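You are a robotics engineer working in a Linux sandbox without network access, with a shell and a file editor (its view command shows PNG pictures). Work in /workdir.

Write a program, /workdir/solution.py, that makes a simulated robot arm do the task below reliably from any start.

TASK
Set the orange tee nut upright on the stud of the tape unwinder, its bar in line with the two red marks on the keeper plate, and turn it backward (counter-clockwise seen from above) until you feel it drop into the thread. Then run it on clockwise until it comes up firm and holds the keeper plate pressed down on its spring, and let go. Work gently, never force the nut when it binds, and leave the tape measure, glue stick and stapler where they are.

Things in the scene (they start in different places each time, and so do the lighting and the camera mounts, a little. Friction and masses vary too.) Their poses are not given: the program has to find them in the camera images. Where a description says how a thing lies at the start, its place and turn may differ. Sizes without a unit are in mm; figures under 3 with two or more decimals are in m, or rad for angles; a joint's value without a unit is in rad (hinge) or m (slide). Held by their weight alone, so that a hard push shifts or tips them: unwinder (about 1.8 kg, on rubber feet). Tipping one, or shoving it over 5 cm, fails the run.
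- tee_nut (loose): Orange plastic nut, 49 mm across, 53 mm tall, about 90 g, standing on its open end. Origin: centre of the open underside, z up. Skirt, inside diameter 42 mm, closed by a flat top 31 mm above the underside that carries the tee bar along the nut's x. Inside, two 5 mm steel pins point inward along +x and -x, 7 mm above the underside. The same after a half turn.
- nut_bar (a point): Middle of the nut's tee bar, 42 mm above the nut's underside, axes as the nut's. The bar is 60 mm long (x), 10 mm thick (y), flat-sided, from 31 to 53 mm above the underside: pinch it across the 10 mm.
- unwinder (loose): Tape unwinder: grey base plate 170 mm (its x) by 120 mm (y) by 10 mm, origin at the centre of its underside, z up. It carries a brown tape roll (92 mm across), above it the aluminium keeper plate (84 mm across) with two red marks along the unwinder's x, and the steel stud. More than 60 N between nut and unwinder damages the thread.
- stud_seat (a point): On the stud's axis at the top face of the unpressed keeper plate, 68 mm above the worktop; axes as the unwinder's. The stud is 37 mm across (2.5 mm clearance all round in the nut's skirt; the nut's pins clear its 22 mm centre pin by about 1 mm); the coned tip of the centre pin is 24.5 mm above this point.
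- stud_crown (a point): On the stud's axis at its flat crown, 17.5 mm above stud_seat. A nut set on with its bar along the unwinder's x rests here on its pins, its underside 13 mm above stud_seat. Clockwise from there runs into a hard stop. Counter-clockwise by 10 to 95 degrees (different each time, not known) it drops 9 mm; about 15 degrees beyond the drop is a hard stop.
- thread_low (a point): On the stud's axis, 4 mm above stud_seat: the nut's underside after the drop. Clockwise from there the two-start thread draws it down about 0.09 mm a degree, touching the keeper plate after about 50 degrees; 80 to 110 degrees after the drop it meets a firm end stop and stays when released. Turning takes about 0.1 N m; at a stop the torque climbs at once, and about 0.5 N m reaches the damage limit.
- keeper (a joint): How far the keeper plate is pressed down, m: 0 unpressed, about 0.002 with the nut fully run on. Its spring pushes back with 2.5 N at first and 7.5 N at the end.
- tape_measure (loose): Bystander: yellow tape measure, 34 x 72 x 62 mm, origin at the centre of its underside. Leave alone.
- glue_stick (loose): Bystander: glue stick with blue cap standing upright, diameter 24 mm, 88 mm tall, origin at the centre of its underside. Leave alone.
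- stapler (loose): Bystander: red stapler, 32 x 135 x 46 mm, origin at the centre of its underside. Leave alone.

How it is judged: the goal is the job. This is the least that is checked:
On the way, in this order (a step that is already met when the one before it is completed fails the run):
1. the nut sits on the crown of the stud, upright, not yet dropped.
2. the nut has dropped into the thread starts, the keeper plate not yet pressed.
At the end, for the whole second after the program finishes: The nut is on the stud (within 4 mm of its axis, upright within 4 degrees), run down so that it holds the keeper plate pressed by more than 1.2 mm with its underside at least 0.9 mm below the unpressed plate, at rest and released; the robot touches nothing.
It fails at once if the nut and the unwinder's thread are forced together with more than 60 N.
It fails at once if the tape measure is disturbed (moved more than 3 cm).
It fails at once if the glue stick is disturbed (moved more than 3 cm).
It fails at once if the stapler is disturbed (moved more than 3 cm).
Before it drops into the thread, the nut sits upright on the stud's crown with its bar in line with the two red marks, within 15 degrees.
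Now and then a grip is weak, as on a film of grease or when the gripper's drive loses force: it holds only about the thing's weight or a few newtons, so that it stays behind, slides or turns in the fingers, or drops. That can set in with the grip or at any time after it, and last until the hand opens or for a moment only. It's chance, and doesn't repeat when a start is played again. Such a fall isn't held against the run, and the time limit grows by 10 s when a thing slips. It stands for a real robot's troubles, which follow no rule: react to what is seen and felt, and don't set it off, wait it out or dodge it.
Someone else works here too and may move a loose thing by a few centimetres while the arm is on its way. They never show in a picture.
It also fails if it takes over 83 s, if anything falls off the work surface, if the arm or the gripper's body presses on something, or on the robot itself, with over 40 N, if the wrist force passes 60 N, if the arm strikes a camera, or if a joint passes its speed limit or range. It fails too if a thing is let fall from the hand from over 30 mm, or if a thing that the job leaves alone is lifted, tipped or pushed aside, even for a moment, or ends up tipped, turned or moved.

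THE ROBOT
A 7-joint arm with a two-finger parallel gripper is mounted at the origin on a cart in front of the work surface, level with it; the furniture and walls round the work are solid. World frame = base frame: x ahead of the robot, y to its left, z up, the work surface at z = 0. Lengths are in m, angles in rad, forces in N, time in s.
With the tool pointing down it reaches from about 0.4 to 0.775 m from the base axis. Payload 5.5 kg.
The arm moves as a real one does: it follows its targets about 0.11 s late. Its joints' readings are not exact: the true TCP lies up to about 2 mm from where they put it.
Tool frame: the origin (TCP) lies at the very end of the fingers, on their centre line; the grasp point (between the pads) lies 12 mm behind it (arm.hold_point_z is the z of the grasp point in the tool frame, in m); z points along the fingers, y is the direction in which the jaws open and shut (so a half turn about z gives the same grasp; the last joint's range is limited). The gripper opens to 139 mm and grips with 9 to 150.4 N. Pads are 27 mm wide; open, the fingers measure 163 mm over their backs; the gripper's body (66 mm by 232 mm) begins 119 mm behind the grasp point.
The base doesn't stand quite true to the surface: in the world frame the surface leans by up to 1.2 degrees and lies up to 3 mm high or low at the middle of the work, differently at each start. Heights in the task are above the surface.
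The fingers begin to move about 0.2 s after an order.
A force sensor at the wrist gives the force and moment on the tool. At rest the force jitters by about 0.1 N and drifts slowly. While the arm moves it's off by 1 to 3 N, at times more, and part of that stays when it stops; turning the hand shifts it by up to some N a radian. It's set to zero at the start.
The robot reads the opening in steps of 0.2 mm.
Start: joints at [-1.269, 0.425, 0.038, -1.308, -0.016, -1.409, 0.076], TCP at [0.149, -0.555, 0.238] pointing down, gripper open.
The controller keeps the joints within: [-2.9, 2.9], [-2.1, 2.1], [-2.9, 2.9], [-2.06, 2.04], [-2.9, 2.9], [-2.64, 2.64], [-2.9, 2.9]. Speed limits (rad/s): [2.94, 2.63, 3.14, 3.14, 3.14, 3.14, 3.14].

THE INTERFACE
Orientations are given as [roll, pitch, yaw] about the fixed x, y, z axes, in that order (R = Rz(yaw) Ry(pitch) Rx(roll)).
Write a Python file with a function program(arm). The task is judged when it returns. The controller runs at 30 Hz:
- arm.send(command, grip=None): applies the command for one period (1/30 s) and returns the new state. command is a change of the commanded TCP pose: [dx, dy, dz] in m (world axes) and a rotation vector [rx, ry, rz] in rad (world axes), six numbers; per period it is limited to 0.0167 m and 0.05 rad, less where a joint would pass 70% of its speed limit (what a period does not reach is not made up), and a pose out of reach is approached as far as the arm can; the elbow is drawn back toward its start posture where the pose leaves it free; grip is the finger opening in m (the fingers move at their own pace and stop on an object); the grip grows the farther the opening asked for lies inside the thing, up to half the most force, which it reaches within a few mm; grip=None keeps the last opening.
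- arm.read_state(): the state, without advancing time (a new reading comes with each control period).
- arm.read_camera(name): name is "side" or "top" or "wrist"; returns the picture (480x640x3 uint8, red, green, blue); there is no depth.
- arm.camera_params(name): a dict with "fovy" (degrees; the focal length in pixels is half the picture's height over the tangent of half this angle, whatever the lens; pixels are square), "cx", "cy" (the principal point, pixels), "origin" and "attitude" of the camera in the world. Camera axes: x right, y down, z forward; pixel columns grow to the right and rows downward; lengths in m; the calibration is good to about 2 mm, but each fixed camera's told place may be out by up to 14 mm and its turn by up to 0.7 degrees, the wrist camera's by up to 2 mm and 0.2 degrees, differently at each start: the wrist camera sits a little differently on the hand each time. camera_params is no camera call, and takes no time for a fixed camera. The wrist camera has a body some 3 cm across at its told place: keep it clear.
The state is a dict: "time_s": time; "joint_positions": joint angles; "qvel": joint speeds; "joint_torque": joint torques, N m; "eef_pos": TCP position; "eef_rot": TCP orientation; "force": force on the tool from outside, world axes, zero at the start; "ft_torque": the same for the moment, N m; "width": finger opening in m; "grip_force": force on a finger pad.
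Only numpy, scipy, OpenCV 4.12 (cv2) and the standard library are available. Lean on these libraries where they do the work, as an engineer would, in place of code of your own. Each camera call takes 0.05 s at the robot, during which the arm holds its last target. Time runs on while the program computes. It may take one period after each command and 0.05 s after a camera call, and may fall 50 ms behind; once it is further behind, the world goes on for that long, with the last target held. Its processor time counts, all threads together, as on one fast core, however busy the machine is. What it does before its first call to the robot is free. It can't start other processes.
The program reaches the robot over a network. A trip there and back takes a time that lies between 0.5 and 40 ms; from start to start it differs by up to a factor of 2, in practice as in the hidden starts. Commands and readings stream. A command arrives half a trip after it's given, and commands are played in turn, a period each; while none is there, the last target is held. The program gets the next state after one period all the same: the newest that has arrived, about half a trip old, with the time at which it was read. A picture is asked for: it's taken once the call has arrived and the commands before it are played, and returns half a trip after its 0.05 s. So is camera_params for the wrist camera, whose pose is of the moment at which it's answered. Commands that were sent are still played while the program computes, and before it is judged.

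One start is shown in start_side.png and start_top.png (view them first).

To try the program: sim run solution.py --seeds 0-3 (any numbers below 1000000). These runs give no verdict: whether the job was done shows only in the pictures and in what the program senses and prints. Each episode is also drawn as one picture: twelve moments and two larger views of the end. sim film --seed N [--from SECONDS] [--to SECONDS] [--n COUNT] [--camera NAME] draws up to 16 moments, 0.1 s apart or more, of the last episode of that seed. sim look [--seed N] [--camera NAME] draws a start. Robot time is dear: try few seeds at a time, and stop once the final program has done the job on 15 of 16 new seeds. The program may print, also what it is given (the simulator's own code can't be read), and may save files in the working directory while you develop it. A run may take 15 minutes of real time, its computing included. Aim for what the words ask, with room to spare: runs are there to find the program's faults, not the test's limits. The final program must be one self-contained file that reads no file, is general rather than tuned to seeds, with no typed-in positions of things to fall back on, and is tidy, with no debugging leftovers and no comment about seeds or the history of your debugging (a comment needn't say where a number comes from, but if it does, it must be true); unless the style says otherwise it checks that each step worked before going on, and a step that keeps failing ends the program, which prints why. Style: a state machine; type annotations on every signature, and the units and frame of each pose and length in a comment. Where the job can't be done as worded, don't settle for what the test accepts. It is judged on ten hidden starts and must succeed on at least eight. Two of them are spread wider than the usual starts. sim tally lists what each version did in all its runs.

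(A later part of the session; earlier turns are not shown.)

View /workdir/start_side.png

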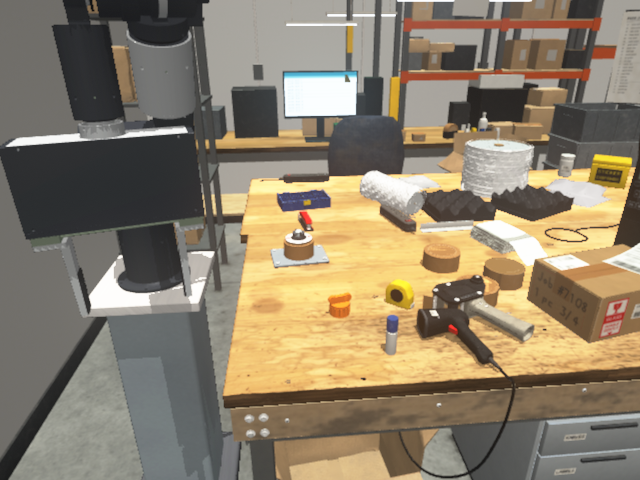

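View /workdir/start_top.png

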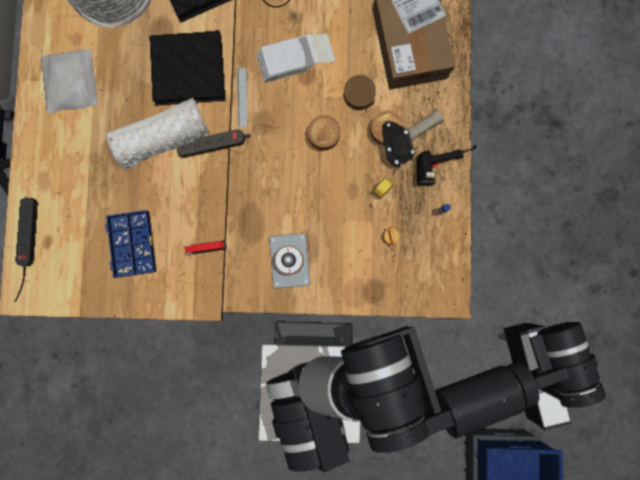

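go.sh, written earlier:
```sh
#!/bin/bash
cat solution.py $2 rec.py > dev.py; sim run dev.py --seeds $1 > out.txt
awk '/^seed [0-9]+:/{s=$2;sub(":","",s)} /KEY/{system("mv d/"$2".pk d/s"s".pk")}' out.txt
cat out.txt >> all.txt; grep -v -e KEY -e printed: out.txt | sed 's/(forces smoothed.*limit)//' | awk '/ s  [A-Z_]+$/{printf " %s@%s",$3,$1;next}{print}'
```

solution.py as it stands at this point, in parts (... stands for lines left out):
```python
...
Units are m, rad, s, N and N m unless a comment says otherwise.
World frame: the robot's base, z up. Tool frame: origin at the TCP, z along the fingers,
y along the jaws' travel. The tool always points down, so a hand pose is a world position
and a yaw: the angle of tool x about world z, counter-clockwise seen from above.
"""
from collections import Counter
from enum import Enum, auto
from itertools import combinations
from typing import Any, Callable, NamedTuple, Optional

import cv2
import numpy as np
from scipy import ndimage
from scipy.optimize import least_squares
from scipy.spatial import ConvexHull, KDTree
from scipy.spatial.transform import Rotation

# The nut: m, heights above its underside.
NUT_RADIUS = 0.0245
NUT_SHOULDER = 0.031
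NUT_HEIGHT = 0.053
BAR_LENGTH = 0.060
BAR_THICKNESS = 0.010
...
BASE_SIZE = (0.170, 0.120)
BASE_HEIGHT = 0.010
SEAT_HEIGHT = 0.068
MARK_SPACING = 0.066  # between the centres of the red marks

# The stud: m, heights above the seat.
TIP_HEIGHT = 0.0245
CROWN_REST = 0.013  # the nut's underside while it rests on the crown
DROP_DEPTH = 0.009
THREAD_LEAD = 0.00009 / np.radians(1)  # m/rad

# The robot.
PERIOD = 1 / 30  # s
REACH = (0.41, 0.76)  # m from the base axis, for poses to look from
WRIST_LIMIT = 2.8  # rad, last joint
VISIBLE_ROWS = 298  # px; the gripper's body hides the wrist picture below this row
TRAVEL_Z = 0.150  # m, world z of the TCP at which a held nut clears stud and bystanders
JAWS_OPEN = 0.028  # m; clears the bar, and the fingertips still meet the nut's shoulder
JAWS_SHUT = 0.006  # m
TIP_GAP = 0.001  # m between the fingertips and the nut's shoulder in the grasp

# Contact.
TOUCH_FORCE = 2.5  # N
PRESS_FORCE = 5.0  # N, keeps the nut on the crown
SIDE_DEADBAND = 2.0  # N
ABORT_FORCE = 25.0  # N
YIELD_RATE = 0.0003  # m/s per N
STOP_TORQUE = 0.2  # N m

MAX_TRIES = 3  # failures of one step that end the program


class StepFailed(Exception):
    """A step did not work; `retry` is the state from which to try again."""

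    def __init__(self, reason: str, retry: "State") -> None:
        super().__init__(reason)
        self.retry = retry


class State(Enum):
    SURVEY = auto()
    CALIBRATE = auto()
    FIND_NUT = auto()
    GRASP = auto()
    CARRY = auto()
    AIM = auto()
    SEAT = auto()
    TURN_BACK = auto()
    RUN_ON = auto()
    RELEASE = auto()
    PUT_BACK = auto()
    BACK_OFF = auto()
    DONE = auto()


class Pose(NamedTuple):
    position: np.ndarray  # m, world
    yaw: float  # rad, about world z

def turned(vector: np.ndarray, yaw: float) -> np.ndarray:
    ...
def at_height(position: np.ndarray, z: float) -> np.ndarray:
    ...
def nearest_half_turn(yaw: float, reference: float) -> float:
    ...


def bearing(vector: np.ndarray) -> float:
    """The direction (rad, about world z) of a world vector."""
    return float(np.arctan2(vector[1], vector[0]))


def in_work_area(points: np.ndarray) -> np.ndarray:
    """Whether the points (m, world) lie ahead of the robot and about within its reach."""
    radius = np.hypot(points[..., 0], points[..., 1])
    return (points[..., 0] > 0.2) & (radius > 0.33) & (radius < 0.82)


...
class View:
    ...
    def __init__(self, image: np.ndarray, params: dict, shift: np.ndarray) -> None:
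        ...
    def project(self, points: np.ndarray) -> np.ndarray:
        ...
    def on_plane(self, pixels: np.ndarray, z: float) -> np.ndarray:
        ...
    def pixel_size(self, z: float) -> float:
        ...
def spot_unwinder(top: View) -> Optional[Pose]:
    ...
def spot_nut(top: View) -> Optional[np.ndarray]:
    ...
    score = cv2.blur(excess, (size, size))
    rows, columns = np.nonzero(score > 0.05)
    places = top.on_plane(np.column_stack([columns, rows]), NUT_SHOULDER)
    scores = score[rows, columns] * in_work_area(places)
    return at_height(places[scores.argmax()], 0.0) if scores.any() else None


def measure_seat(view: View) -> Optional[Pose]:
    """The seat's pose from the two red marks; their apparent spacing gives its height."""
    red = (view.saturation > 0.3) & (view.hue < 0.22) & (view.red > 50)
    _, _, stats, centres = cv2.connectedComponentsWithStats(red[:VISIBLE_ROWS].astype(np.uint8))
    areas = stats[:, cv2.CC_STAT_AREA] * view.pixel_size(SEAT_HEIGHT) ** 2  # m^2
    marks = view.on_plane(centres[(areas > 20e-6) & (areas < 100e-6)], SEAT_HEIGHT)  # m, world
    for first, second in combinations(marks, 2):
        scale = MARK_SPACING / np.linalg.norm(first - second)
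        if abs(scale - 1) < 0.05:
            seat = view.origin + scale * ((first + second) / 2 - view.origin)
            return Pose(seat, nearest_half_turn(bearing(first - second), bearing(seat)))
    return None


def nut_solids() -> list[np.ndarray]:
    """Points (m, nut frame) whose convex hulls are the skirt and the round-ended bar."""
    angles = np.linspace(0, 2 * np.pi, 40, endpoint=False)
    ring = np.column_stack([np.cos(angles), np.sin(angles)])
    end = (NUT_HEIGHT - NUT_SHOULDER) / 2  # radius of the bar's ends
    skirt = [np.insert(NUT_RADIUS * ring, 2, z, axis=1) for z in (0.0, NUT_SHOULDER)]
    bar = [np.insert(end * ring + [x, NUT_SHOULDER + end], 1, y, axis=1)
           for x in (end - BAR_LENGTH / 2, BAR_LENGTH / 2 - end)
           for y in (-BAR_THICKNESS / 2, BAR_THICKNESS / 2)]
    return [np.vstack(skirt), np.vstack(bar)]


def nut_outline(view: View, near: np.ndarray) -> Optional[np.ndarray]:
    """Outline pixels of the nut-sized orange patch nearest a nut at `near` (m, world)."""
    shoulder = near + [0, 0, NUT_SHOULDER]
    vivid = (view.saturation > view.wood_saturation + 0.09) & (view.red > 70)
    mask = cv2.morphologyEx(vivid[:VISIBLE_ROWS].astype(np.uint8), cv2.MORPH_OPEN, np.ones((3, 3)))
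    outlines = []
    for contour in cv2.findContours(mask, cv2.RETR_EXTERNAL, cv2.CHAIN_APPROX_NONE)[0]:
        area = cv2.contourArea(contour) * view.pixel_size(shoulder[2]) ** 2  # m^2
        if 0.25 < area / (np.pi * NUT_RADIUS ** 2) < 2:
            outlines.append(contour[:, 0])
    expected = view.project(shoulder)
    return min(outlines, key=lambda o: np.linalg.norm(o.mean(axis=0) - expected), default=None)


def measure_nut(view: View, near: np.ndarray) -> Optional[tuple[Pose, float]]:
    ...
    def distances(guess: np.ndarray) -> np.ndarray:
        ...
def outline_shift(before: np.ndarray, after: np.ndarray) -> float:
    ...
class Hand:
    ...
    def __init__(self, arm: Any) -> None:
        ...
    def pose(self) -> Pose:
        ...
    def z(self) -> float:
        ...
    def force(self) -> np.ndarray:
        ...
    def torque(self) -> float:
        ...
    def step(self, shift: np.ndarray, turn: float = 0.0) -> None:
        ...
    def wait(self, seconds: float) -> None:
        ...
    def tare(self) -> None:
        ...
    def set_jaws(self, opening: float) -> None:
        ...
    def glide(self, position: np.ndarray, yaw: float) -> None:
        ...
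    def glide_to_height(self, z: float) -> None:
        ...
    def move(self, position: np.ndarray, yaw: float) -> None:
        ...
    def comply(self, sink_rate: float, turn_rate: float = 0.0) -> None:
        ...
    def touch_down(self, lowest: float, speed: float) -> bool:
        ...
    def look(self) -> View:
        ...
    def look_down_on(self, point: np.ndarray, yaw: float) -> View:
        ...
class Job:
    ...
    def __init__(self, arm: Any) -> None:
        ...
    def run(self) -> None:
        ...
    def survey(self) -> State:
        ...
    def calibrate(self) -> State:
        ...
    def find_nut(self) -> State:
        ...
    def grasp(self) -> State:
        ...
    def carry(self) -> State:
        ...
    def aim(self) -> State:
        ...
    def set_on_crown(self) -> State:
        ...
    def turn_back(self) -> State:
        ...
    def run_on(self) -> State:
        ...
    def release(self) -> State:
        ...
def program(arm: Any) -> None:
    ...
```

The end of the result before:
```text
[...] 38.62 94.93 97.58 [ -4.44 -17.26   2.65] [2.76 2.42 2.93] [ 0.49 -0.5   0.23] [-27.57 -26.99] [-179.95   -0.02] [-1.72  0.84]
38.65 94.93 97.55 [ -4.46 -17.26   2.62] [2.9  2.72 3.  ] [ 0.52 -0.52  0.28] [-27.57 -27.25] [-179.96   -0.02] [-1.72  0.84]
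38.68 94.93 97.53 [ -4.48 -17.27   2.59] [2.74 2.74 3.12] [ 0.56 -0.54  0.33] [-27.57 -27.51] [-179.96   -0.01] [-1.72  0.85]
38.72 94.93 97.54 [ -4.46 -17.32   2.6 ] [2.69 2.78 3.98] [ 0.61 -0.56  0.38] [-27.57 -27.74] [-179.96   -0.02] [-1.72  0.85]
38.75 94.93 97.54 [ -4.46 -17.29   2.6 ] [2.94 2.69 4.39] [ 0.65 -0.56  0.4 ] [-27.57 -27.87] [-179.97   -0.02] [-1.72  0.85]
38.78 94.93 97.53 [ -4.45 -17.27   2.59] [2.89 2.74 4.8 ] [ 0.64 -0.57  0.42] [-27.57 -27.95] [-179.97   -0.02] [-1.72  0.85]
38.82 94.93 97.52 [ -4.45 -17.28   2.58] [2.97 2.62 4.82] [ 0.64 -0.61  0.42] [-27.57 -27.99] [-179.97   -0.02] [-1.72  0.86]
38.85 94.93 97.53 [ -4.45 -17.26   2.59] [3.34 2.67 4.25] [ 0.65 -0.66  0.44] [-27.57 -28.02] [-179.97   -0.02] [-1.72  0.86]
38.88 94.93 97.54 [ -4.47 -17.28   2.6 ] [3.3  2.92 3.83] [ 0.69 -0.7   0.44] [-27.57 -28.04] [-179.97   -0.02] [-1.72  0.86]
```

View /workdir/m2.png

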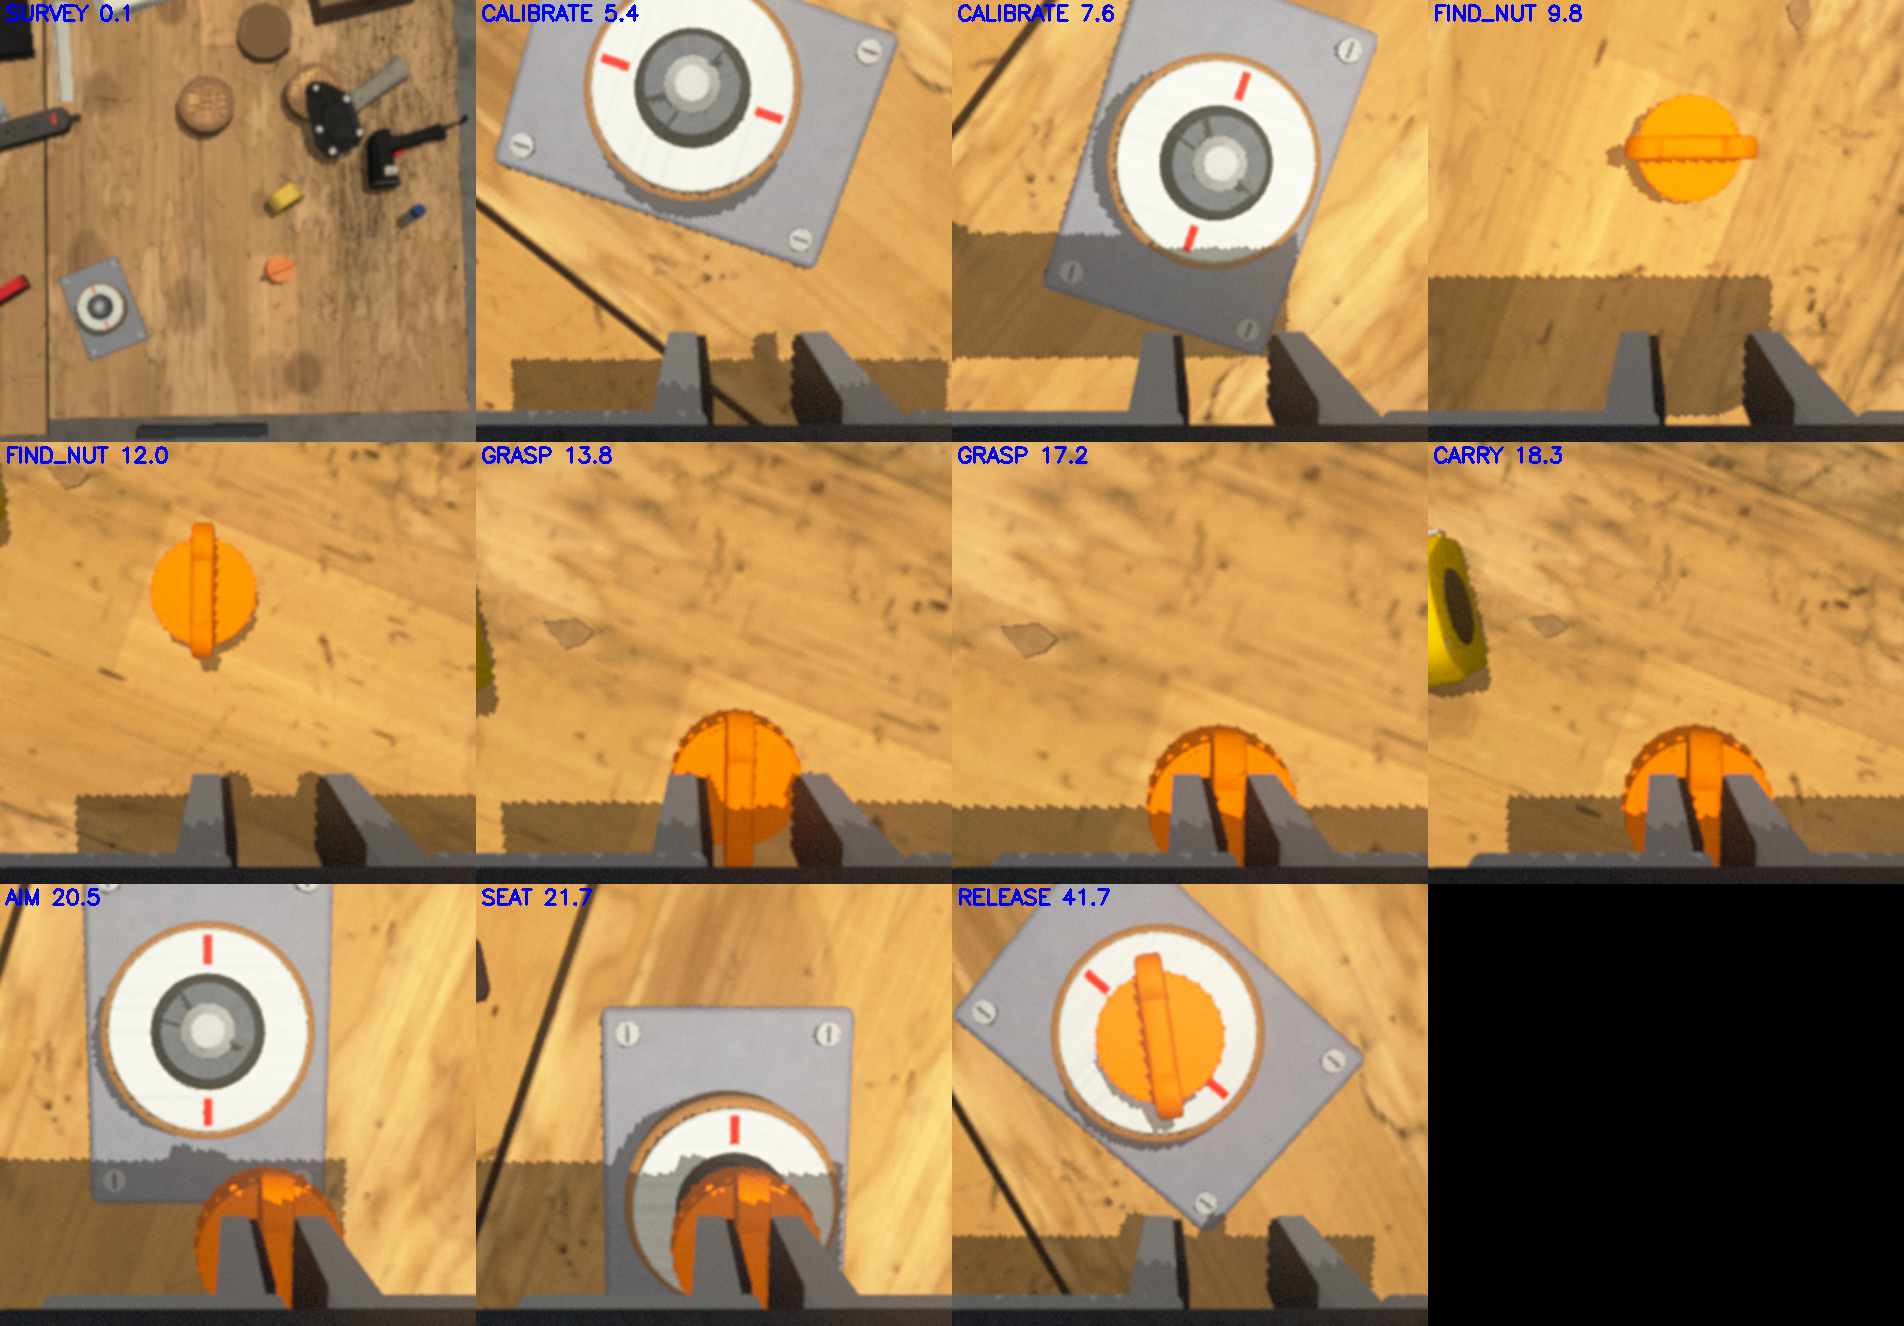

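```bash
cd /workdir; python3 - <<'E'
s=open('solution.py').read()
head=s[:s.index('def measure_seat')]
head=head.replace("import ConvexHull, KDTree","import ConvexHull")
head=head.replace("VISIBLE_ROWS = 298  # px; the gripper's body hides the wrist picture below this row","CLEAR_ROWS = 250  # px; below this row the gripper shows in the wrist picture\nMAX_MISFIT = 3.5  # px between the nut's outline and the silhouette it should have")
head=head[:head.index('# Contact.')]+'''# Contact.
TOUCH_FORCE = 3.0  # N
PRESS_FORCE = 7.0  # N, keeps the nut on the crown
SIDE_DEADBAND = 2.0  # N
ABORT_FORCE = 30.0  # N
YIELD_RATE = 0.00015  # m/s per N
TOUCH_SPEED = 0.004  # m/s
STOP_TORQUE = 0.19  # N m
TURN_RATE = np.radians(15)  # rad/s
CREEP_RATE = np.radians(5)  # rad/s, where a stop may come

'''+head[head.index('MAX_TRIES'):]
head=head.replace("    CARRY = auto()\n","    LIFT = auto()\n").replace("    BACK_OFF = auto()\n","    LET_GO = auto()\n    REGRIP = auto()\n")
solids=s[s.index('def nut_solids'):s.index('def nut_outline')]
body='''def red_marks(view: View, z: float) -> np.ndarray:
    """The centres (m, world) of the mark-sized red patches, taken to lie at height `z` (m)."""
    red = (view.saturation > 0.3) & (view.hue < 0.22) & (view.red > 50)
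    _, _, stats, centres = cv2.connectedComponentsWithStats(red.astype(np.uint8))
    areas = stats[:, cv2.CC_STAT_AREA] * view.pixel_size(z) ** 2  # m^2
    return view.on_plane(centres[(areas > 20e-6) & (areas < 100e-6)], z)


def measure_seat(view: View) -> Optional[Pose]:
    """The seat's pose from the two red marks; their apparent spacing gives its height."""
    for first, second in combinations(red_marks(view, SEAT_HEIGHT), 2):
        scale = MARK_SPACING / np.linalg.norm(first - second)
        if abs(scale - 1) < 0.05:
            seat = view.origin + scale * ((first + second) / 2 - view.origin)  # m, world
            return Pose(seat, nearest_half_turn(bearing(first - second), bearing(seat)))
    return None


@cache
'''+solids+'''def silhouette_distances(view: View, pixels: np.ndarray, nut: Pose) -> np.ndarray:
    """How far (px) each pixel lies outside the silhouette of an upright nut at `nut`."""
    hulls = [ConvexHull(view.project(turned(solid, nut.yaw) + nut.position)).equations
             for solid in nut_solids()]
    return np.min([(pixels @ hull[:, :2].T + hull[:, 2]).max(axis=1) for hull in hulls], axis=0)


def nut_outlines(view: View) -> list[np.ndarray]:
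    """Outline pixels (column, row) of each vivid orange patch that is clear of the gripper."""
    vivid = (view.saturation > view.wood_saturation + 0.09) & (view.red > 70) & (view.hue > 0.2)
    mask = cv2.morphologyEx(vivid[:CLEAR_ROWS].astype(np.uint8), cv2.MORPH_OPEN, np.ones((3, 3)))
    contours = cv2.findContours(mask, cv2.RETR_EXTERNAL, cv2.CHAIN_APPROX_NONE)[0]
    return [c[c[:, 0, 1] < CLEAR_ROWS - 1, 0] for c in contours if cv2.contourArea(c) > 500]


def nut_misfit(view: View, nut: Pose) -> float:
    """How far (px, r.m.s.) the picture is from showing an upright nut at `nut`."""
    return min((rms(silhouette_distances(view, outline, nut)) for outline in nut_outlines(view)),
               default=np.inf)


def fit_nut(view: View, outline: np.ndarray, z: float) -> tuple[float, Pose]:
    """Fit a nut standing at world height `z` (m) to an outline: misfit (px, r.m.s.) and pose."""

    def distances(guess: np.ndarray) -> np.ndarray:
        """Residuals (px) for x, y (m, world), yaw (rad) and the outline's swell by blur (px)."""
        return silhouette_distances(view, outline, Pose(at_height(guess, z), guess[2])) - guess[3]

    points = view.on_plane(outline, z + NUT_SHOULDER)  # m, world
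    centre = points.mean(axis=0)
    bar_end = points[np.linalg.norm(points - centre, axis=1).argmax()]
    fit = least_squares(distances, [*centre[:2], bearing(bar_end - centre), 0.0],
                        x_scale=[0.001, 0.001, 0.05, 1.0], loss="soft_l1", max_nfev=20)
    return rms(fit.fun + fit.x[3]), Pose(at_height(fit.x, z), float(fit.x[2]))


def measure_nut(view: View, z: float) -> Optional[Pose]:
    """The pose of the nut, if it is seen standing upright at about world height `z` (m)."""
    fits = [fit_nut(view, outline, z) for outline in nut_outlines(view)]
    misfit, nut = min(fits, key=lambda fit: fit[0], default=(np.inf, None))
    print("nut fit", [round(f[0], 2) for f in fits])  # DBG
    return nut if misfit < MAX_MISFIT * 0.6 else None


# ---------------------------------------------------------------------------- motion


class Hand:
    """Streams poses to the arm and reads its senses."""

    def __init__(self, arm: Any) -> None:
        self.arm = arm
        self.state = arm.read_state()
        self.target = self.pose  # the commanded pose
        self.opening = JAWS_OPEN  # m
        self.zero = np.zeros(4)  # the sensor's offset: force (N) and moment about z (N m), world
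        lever = arm.camera_params("wrist")["origin"] - self.pose.position  # m, world
        self.camera_mount = turned(lever, -self.pose.yaw)  # m, TCP to camera, world axes at yaw 0
        self.camera_shift = np.zeros(3)  # m, the camera's true less its told place, same axes
        self.last_held = self.pose.position  # m, world: the TCP when the jaws last held the bar

    @property
    def pose(self) -> Pose:
        """The TCP's measured pose."""
        return Pose(np.array(self.state["eef_pos"]), float(self.state["eef_rot"][2]))

    @property
    def z(self) -> float:
        """The TCP's measured height (m, world)."""
        return float(self.state["eef_pos"][2])

    @property
    def force(self) -> np.ndarray:
        """The force on the tool (N, world)."""
        return self.state["force"] - self.zero[:3]

    @property
    def torque(self) -> float:
        """The moment on the tool (N m) about world z."""
        return float(self.state["ft_torque"][2] - self.zero[3])

    @property
    def holds_bar(self) -> bool:
        """Whether the jaws stand at the bar's thickness."""
        return abs(self.state["width"] - BAR_THICKNESS) < 0.0015

    def step(self, shift: np.ndarray, turn: float = 0.0) -> None:
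        """Shift (m, world) and turn (rad) the commanded pose in one period."""
        self.state = self.arm.send([*shift, 0.0, 0.0, turn], grip=self.opening)
        self.target = Pose(self.target.position + shift, self.target.yaw + turn)
        if self.opening == JAWS_SHUT and self.holds_bar:
            self.last_held = self.pose.position

    def wait(self, seconds: float) -> None:
        for _ in range(round(seconds / PERIOD)):
            self.step(np.zeros(3))

    def tare(self) -> None:
        """Zero the force sensor; the hand must be at rest and unloaded."""
        readings = []
        for _ in range(5):
            self.wait(PERIOD)
            readings.append([*self.state["force"], self.state["ft_torque"][2]])
        self.zero = np.mean(readings, axis=0)

    def set_jaws(self, opening: float) -> None:
        """Ask for an opening (m) and wait for the fingers to stop."""
        self.opening = opening
        self.wait(0.4)
        for _ in range(15):
            width = self.state["width"]  # m
            self.wait(0.1)
            if abs(self.state["width"] - width) < 0.0003:
                return

    def glide(self, position: np.ndarray, yaw: float) -> None:
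        """Command a smooth move, arcing round the base, to a position (m, world) and yaw (rad)."""
        start, end = (np.array([np.hypot(*p[:2]), bearing(p), p[2], angle])  # m, rad, m, rad
                      for p, angle in (self.target, (position, yaw)))
        distance = np.linalg.norm(position - self.target.position)  # m
        seconds = max(distance / 0.26, 2.8 * np.sqrt(distance), abs(end[3] - start[3]) / 0.9, 0.2)
        for share in (1 - np.cos(np.linspace(0, np.pi, int(seconds / PERIOD) + 2)[1:])) / 2:
            radius, azimuth, z, angle = start + share * (end - start)
            self.step(turned(np.array([radius, 0.0, z]), azimuth) - self.target.position,
                      angle - self.target.yaw)

    def glide_to_height(self, z: float) -> None:
        """Go straight up or down to `z` (m, world)."""
        self.glide(at_height(self.target.position, z), self.target.yaw)

    def move(self, position: np.ndarray, yaw: float) -> None:
        """Glide to a position (m, world) and yaw (rad) and settle; finish a move cut short."""
        for _ in range(2):
            self.glide(position, yaw)
            self.wait(0.3)
            for _ in range(40):
                lag = (yaw - self.pose.yaw + np.pi) % (2 * np.pi) - np.pi  # rad
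                if np.linalg.norm(self.pose.position - position) < 0.001 and abs(lag) < 0.005:
                    return
                self.wait(PERIOD)
            print("RESYNC", self.pose.position - position, lag)  # DBG
            self.target = Pose(self.pose.position, yaw - lag)

    def comply(self, sink_rate: float, turn_rate: float = 0.0) -> None:
        """Sink (m/s) and turn (rad/s) for one period, giving way to side forces."""
        side = self.force[:2]
        give = YIELD_RATE * (side - np.clip(side, -SIDE_DEADBAND, SIDE_DEADBAND))  # m/s, world
        self.step(np.append(give, -sink_rate) * PERIOD, turn_rate * PERIOD)

    def touch_down(self, highest: float, lowest: float) -> Optional[float]:
        """Sink to a contact expected between two heights and return its own (all m, world z)."""
        while self.force[2] < TOUCH_FORCE:
            z = self.target.position[2]
            if z < lowest:
                return None
            self.comply(TOUCH_SPEED * (2 if z > highest else 1))
        contact = self.z
        self.step(np.array([0.0, 0.0, contact - self.target.position[2]]))
        return contact

    def look(self) -> View:
        """A picture from the wrist camera; the hand must be at rest."""
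        return View(self.arm.read_camera("wrist"), self.arm.camera_params("wrist"),
                    turned(self.camera_shift, self.target.yaw))

    def look_down_on(self, point: np.ndarray, yaw: float) -> View:
        """A picture at `yaw` (rad) from as straight above `point` (m, world) as reach allows."""
        place = point - turned(self.camera_mount, yaw)  # m, world
        radius = np.hypot(*place[:2])  # m
        self.move(at_height(place * np.clip(radius, *REACH) / radius, TRAVEL_Z), yaw)
        return self.look()


# ---------------------------------------------------------------------------- the job


class Job:
    """The state machine: each state's method returns the next state or raises StepFailed."""

    def __init__(self, arm: Any) -> None:
        self.arm = arm
        self.hand = Hand(arm)
        self.home = self.hand.pose  # here the arm hides nothing from the top camera
        self.calibrated = False
        self.seat: Optional[Pose] = None  # the stud's seat, yaw along the red marks
        self.nut: Optional[Pose] = None  # the nut's underside on the worktop, yaw along its bar
        self.crown_z = 0.0  # m, world z of the TCP with the nut on the crown
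        self.drop_yaw: Optional[float] = None  # rad, the hand's yaw when the nut dropped

    def run(self) -> None:
        steps: dict[State, Callable[[], State]] = {
            State.SURVEY: self.survey, State.CALIBRATE: self.calibrate,
            State.FIND_NUT: self.find_nut, State.GRASP: self.grasp, State.LIFT: self.lift,
            State.AIM: self.aim, State.SEAT: self.set_on_crown, State.TURN_BACK: self.turn_back,
            State.RUN_ON: self.run_on, State.RELEASE: self.release,
            State.PUT_BACK: self.put_back, State.LET_GO: self.let_go, State.REGRIP: self.regrip,
        }
        failures: Counter[State] = Counter()
        state = State.SURVEY
        while state is not State.DONE:
            print(f"{self.hand.state['time_s']:5.1f} s  {state.name}")
            try:
                state = steps[state]()
            except StepFailed as failure:
                failures[state] += 1
                print(f"{state.name} failed: {failure}")
                if failures[state] == MAX_TRIES:
                    print(f"Giving up: {state.name} failed {MAX_TRIES} times.")
                    if failure.retry is State.PUT_BACK:
                        self.put_back()
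                    self.let_go()
                    return
                state = failure.retry
        print("The nut is run home and released.")

    def require_nut_in_hand(self, view: View) -> None:
        """Fail unless the nut still hangs in the fingers as it was grasped."""
        hand = self.hand
        if hand.state["width"] < BAR_THICKNESS - 0.002:
            self.nut = Pose(at_height(hand.last_held, 0.0), self.nut.yaw)
            raise StepFailed("the nut has left the fingers", State.LET_GO)
        misfit = nut_misfit(view, Pose(hand.pose.position - [0, 0, HOLD_HEIGHT], hand.pose.yaw))
        print("held", round(misfit, 2))  # DBG
        if misfit > MAX_MISFIT or not hand.holds_bar:
            raise StepFailed("the nut has shifted in the fingers", State.PUT_BACK)

    def require_sound_grip(self) -> None:
        """Fail unless the nut on the stud can be turned on with the present grip."""
        if not self.hand.holds_bar:
            raise StepFailed("the bar has turned in the fingers", State.REGRIP)
        if np.linalg.norm(self.hand.force) > ABORT_FORCE:
            raise StepFailed("the nut pushes back too hard", State.REGRIP)

    def survey(self) -> State:
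        """Find the unwinder and the nut roughly in the top camera."""
        if np.linalg.norm(self.hand.pose.position - self.home.position) > 0.01:
            self.hand.move(*self.home)
        top = View(self.arm.read_camera("top"), self.arm.camera_params("top"), np.zeros(3))
        seat, place = spot_unwinder(top), spot_nut(top)
        if seat is None or place is None:
            raise StepFailed(f"no {'unwinder' if seat is None else 'nut'} in sight", State.SURVEY)
        self.seat, self.nut = seat, Pose(place, bearing(place))
        return State.FIND_NUT if self.calibrated else State.CALIBRATE

    def calibrate(self) -> State:
        """Find the wrist camera's mounting error: it turns with the hand, the stud does not."""
        yaws = bearing(self.seat.position) + np.radians([-75, 15])
        places = []  # m, world
        for yaw in yaws:
            seat = measure_seat(self.hand.look_down_on(self.seat.position, yaw))
            if seat is None:
                raise StepFailed("the red marks are not in sight", State.SURVEY)
            self.seat = seat
            places.append(seat.position[:2])
        first, second = Rotation.from_euler("z", yaws[:, None]).as_matrix()[:, :2, :2]
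        shift = np.linalg.solve(first - second, places[1] - places[0])  # m, world axes at yaw 0
        print("shift", (shift * 1e3).round(1))  # DBG
        if np.linalg.norm(shift) > 0.005:
            raise StepFailed("the unwinder moved between two looks", State.CALIBRATE)
        self.hand.camera_shift[:2] = shift
        self.calibrated = True
        return State.FIND_NUT

    def find_nut(self) -> State:
        """Measure the nut from straight above."""
        for _ in range(3):
            nut = measure_nut(self.hand.look_down_on(*self.nut), 0.0)
            if nut is None:
                raise StepFailed("no upright nut under the wrist camera", State.SURVEY)
            off_centre = np.linalg.norm((nut.position - self.nut.position)[:2])  # m
            handy_yaw = (self.seat.yaw + bearing(nut.position)) / 2
            self.nut = Pose(nut.position, nearest_half_turn(nut.yaw, handy_yaw))
            if off_centre < 0.025:
                return State.GRASP
        raise StepFailed("the nut does not stay in one place", State.SURVEY)

    def grasp(self) -> State:
        """Straddle the bar, feel for the nut's shoulder and pinch the bar just above it."""
        hand = self.hand
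        place, yaw = self.nut
        hand.glide(at_height(place, TRAVEL_Z - HOLD_HEIGHT), yaw)
        hand.move(at_height(place, NUT_HEIGHT + 2 * WORKTOP_PLAY), yaw)
        misfit = nut_misfit(hand.look(), self.nut)
        print("pre", round(misfit, 2))  # DBG
        if misfit > 1.5 * MAX_MISFIT:
            raise StepFailed("the nut is no longer where it was seen", State.LET_GO)
        hand.move(at_height(place, NUT_SHOULDER + WORKTOP_PLAY + 0.003), yaw)
        hand.tare()
        shoulder = hand.touch_down(NUT_SHOULDER + WORKTOP_PLAY, NUT_SHOULDER - 1.5 * WORKTOP_PLAY)
        if shoulder is None:
            raise StepFailed("the fingers did not meet the nut", State.LET_GO)
        self.nut = Pose(at_height(place, shoulder - NUT_SHOULDER), yaw)
        hand.step(np.array([0.0, 0.0, HOLD_HEIGHT - NUT_SHOULDER]))
        hand.set_jaws(JAWS_SHUT)
        print("shoulder", round(shoulder * 1e3, 1), round(hand.z * 1e3, 1), hand.state["width"], round(hand.state["grip_force"]))  # DBG
        if not hand.holds_bar:
            raise StepFailed("the jaws did not close on the bar", State.LET_GO)
        return State.LIFT

    def lift(self) -> State:
        """Raise the nut clear of everything and see that it came along."""
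        self.hand.move(at_height(self.hand.target.position, TRAVEL_Z), self.hand.target.yaw)
        self.require_nut_in_hand(self.hand.look())
        return State.AIM

    def aim(self) -> State:
        """Bring the nut beside the stud and measure the stud afresh."""
        view = self.hand.look_down_on(*self.seat)
        self.require_nut_in_hand(view)
        seat = measure_seat(view)
        if seat is None:
            raise StepFailed("the red marks are not in sight", State.PUT_BACK)
        self.seat = seat
        return State.SEAT

    def set_on_crown(self) -> State:
        """Lower the nut over the stud, its bar along the marks, until it rests on the crown."""
        hand = self.hand
        place, yaw = self.seat
        level = place[2] + HOLD_HEIGHT  # m, world z of the TCP if the nut stood on the seat
        hand.move(at_height(place, level + TIP_HEIGHT + 0.006), yaw)
        view = hand.look()
        self.require_nut_in_hand(view)
        far_mark = place + turned(np.array([MARK_SPACING / 2, 0.0, 0.0]), yaw)  # m, world
        print("mark", ((red_marks(view, place[2]) - far_mark) * 1e3).round(1))  # DBG
        if not (np.linalg.norm(red_marks(view, place[2]) - far_mark, axis=1) < 0.002).any():
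            raise StepFailed("the unwinder is no longer where it was seen", State.LIFT)
        hand.tare()
        rest = level + CROWN_REST  # m, world z
        contact = hand.touch_down(rest + 0.005, rest - 0.006)
        print("crown error", contact and round((contact - rest) * 1e3, 1))  # DBG
        if contact is None or not hand.holds_bar or contact > rest + 0.004:
            raise StepFailed("the nut did not come to rest on the crown", State.PUT_BACK)
        self.crown_z, self.drop_yaw = contact, None
        hand.wait(0.4)
        return State.TURN_BACK

    def turn_back(self) -> State:
        """Turn counter-clockwise while the crown bears the nut; follow it down when it does not."""
        hand = self.hand
        fall_rate = 0.0  # m/s
        for _ in range(round(20 / PERIOD)):
            self.require_sound_grip()
            support = hand.force[2] / PRESS_FORCE
            if self.crown_z - hand.z > DROP_DEPTH - 0.0015 and support > 0.6:
                self.drop_yaw = hand.target.yaw
                print("drop", round((self.crown_z - hand.z) * 1e3, 1), round(np.degrees(hand.target.yaw - self.seat.yaw)))  # DBG
                return State.RUN_ON
            if hand.torque < -STOP_TORQUE or hand.target.yaw - self.seat.yaw > np.radians(120):
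                hand.step(np.zeros(3), -EASE_OFF)
                raise StepFailed("the nut went as far back as it goes, undropped", State.REGRIP)
            fall_rate = min(fall_rate + 0.005 * PERIOD, TOUCH_SPEED) if support < 0.5 else 0.0
            hand.comply(max(fall_rate, 0.0) + YIELD_RATE * (PRESS_FORCE - hand.force[2]),
                        np.interp(support, [0.5, 0.8], [0.0, TURN_RATE]))
        raise StepFailed("no drop was felt", State.REGRIP)

    def run_on(self) -> State:
        """Turn clockwise, following the thread down, until the torque climbs."""
        hand = self.hand
        while hand.torque < STOP_TORQUE:
            self.require_sound_grip()
            angle = self.drop_yaw - hand.target.yaw  # rad since the drop
            if angle > np.radians(135):
                raise StepFailed("the nut does not come up firm", State.REGRIP)
            sink_rate = YIELD_RATE * (TOUCH_FORCE - hand.force[2])  # m/s
            if angle < THREAD_DEPTH / THREAD_LEAD:
                rate = np.interp(hand.torque / STOP_TORQUE, [0.4, 0.8], [TURN_RATE, CREEP_RATE])
                hand.comply(sink_rate + THREAD_LEAD * rate, -rate)
            else:
                hand.comply(sink_rate, -CREEP_RATE)
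        depth = self.crown_z - hand.z  # m
        print("end", round(depth * 1e3, 1), round(np.degrees(self.drop_yaw - hand.target.yaw)))  # DBG
        hand.step(np.zeros(3), EASE_OFF)
        if (self.drop_yaw - hand.target.yaw < THREAD_DEPTH / THREAD_LEAD
                or depth < DROP_DEPTH + THREAD_DEPTH - 0.001):
            raise StepFailed("the nut binds before it is home", State.REGRIP)
        return State.RELEASE

    def release(self) -> State:
        """Let go, rise clear and see that the nut stands on the stud."""
        self.let_go()
        place = self.seat.position
        nut = measure_nut(self.hand.look_down_on(place, self.hand.target.yaw), place[2])
        if nut is None or np.linalg.norm(nut.position - place) > 0.004:
            raise StepFailed("the nut is not seen upright on the stud", State.RELEASE)
        print("final", ((nut.position - place) * 1e3).round(1))  # DBG
        return State.DONE

    def put_back(self) -> State:
        """Stand a badly held nut on the worktop where it came from."""
        hand = self.hand
        place, yaw = self.nut
        rest = place[2] + HOLD_HEIGHT  # m, world z of the TCP at the grasp
        hand.glide_to_height(TRAVEL_Z + 0.01)
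        hand.glide(at_height(place, TRAVEL_Z + 0.01), yaw)
        hand.move(at_height(place, place[2] + NUT_HEIGHT + 0.003), yaw)
        hand.tare()
        hand.touch_down(rest + 0.002, rest - 0.002)
        return State.LET_GO

    def let_go(self) -> State:
        """Open the jaws and rise clear."""
        self.hand.set_jaws(JAWS_OPEN)
        self.hand.glide_to_height(TRAVEL_Z)
        return State.FIND_NUT

    def regrip(self) -> State:
        """Let the nut settle on the stud, zero the force sensor and take a fresh hold."""
        self.hand.set_jaws(JAWS_OPEN)
        self.hand.tare()
        self.hand.set_jaws(JAWS_SHUT)
        return State.TURN_BACK if self.drop_yaw is None else State.RUN_ON


def program(arm: Any) -> None:
    Job(arm).run()
'''
head=head.replace("from itertools","from functools import cache\nfrom itertools")
head=head.replace("TIP_GAP = 0.001  # m between the fingertips and the nut's shoulder in the grasp","HOLD_HEIGHT = NUT_SHOULDER + 0.0015  # m, the TCP above the held nut's underside\nWORKTOP_PLAY = 0.010  # m that the worktop may lie above or below world z = 0")
head=head.replace("THREAD_LEAD =","THREAD_DEPTH = 0.006  # from the drop to the end stop\nTHREAD_LEAD =")
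head=head.replace("where a stop may come\n","where a stop may come\nEASE_OFF = np.radians(1.5)  # rad turned away from a stop as soon as it is felt\n")
head=head.replace("def in_work_area","def rms(values: np.ndarray) -> float:\n    return float(np.sqrt(np.mean(np.square(values))))\n\n\ndef in_work_area")
open('solution.py','w').write(head+body)
E
sed -i 's/{print}'"'"'$/\/^    \/{sub(\/^ +\/,"");printf " [%s]",$0;next}\/^seed.*drawn\/{next}\/^seed\/{print ""}{print}'"'"'/' go.sh; ./go.sh 2,8,13,15 && python3 plot.py 2,8 GRASP
```

View /workdir/m.png

```text

seed 2: ran (68.64 s)
  peaks : {'wrist_N': 14.59, 'joint_speed': 0.52}; upsets: ['tee_nut was moved 19 mm at 6.2 s']
 SURVEY@0.0 CALIBRATE@0.0 [shift [ 1.1 -0.6]] FIND_NUT@5.2 [nut fit [0.61, 8.76]] GRASP@6.9 [pre 2.56] [shoulder 27.5 27.9 0.009810000000000001 75] LIFT@14.8 [held 2.25] AIM@16.1 [held 1.85] [AIM failed: the red marks are not in sight] PUT_BACK@18.2 LET_GO@25.3 FIND_NUT@26.9 [nut fit [0.61, 11.95]] GRASP@28.0 [pre 1.63] [shoulder 27.5 27.5 0.009810000000000001 75] LIFT@35.5 [held 1.57] AIM@36.8 [held 1.86] [AIM failed: the red marks are not in sight] PUT_BACK@38.9 LET_GO@46.0 FIND_NUT@47.6 [nut fit [0.63, 11.8]] GRASP@48.7 [pre 1.51] [shoulder 27.6 27.6 0.009810000000000001 75] LIFT@56.3 [held 1.78] AIM@57.6 [held 1.64] [AIM failed: the red marks are not in sight] [Giving up: AIM failed 3 times.]
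seed 8: ran (68.41 s, 0.05 s of it while the program computed)
  peaks : {'wrist_N': 23.18, 'joint_speed': 0.5}; upsets: ['tee_nut was moved 16 mm at 7.3 s']
 SURVEY@0.0 CALIBRATE@0.0 [shift [ 0.2 -1.1]] FIND_NUT@6.0 [nut fit [0.78]] GRASP@8.2 [pre 1.81] [shoulder 32.0 33.4 0.009810000000000001 75] LIFT@15.8 [held 2.32] AIM@17.1 [held 1.3] SEAT@19.2 [held 1.53] [mark [[0.2 0.  0. ]]] [crown error 4.1] [SEAT failed: the nut did not come to rest on the crown] PUT_BACK@22.8 LET_GO@29.3 FIND_NUT@30.8 [nut fit [0.69]] GRASP@31.9 [pre 0.87] [shoulder 31.9 33.2 0.009810000000000001 75] LIFT@38.2 [held 1.34] AIM@39.5 [held 1.49] SEAT@41.6 [held 1.03] [mark [[0.5 0.3 0. ]]] [crown error -1.1] TURN_BACK@46.9 [drop 9.0 80] RUN_ON@55.6 [end 14.6 89] RELEASE@64.6 [nut fit [1.93]] [final [0.6 0.  0. ]] [The nut is run home and released.]
seed 13: ran (48.18 s, 0.1 s of it while the program computed)
  peaks : {'wrist_N': 15.84, 'joint_speed': 0.48}; upsets: ['tee_nut was moved 32 mm at 1.7 s']
 SURVEY@0.0 CALIBRATE@0.0 [shift [-0.7  0.5]] FIND_NUT@6.2 [nut fit [0.68, 8.42]] [nut fit [0.71, 9.57]] GRASP@9.7 [pre 1.59] [shoulder 28.4 28.8 0.009810000000000001 75] LIFT@17.0 [held 1.81] AIM@18.3 [held 1.29] SEAT@20.9 [held 0.67] [mark [[ 0.1 -0.1  0. ]]] [crown error -3.1] TURN_BACK@26.7 [drop 9.1 25] RUN_ON@31.6 [end 14.8 91] RELEASE@40.8 [nut fit [2.36]] [RELEASE failed: the nut is not seen upright on the stud] RELEASE@43.2 [nut fit [2.33]] [RELEASE failed: the nut is not seen upright on the stud] RELEASE@44.6 [nut fit [2.34]] [RELEASE failed: the nut is not seen upright on the stud] [Giving up: RELEASE failed 3 times.]
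seed 15: ran (70.14 s, 0.06 s of it while the program computed)
  peaks : {'wrist_N': 12.4, 'joint_speed': 0.48}
 SURVEY@0.0 CALIBRATE@0.0 [shift [ 0.1 -3. ]] FIND_NUT@5.8 [nut fit [1.1]] GRASP@7.5 [pre 2.65] [shoulder 25.7 26.3 0.009810000000000001 75] LIFT@15.7 [held 1.61] AIM@16.9 [held 4.62] [AIM failed: the nut has shifted in the fingers] PUT_BACK@18.8 LET_GO@25.8 FIND_NUT@27.4 [nut fit [0.52]] GRASP@28.5 [pre 1.84] [shoulder 25.7 26.2 0.009810000000000001 75] LIFT@36.4 [held 1.46] AIM@37.7 [held 4.9] [AIM failed: the nut has shifted in the fingers] PUT_BACK@39.5 LET_GO@46.5 FIND_NUT@48.1 [nut fit [0.59]] GRASP@49.2 [pre 1.6] [shoulder 25.8 26.5 0.009810000000000001 75] LIFT@57.1 [held 1.38] AIM@58.4 [held 4.84] [AIM failed: the nut has shifted in the fingers] [Giving up: AIM failed 3 times.]4 run
```

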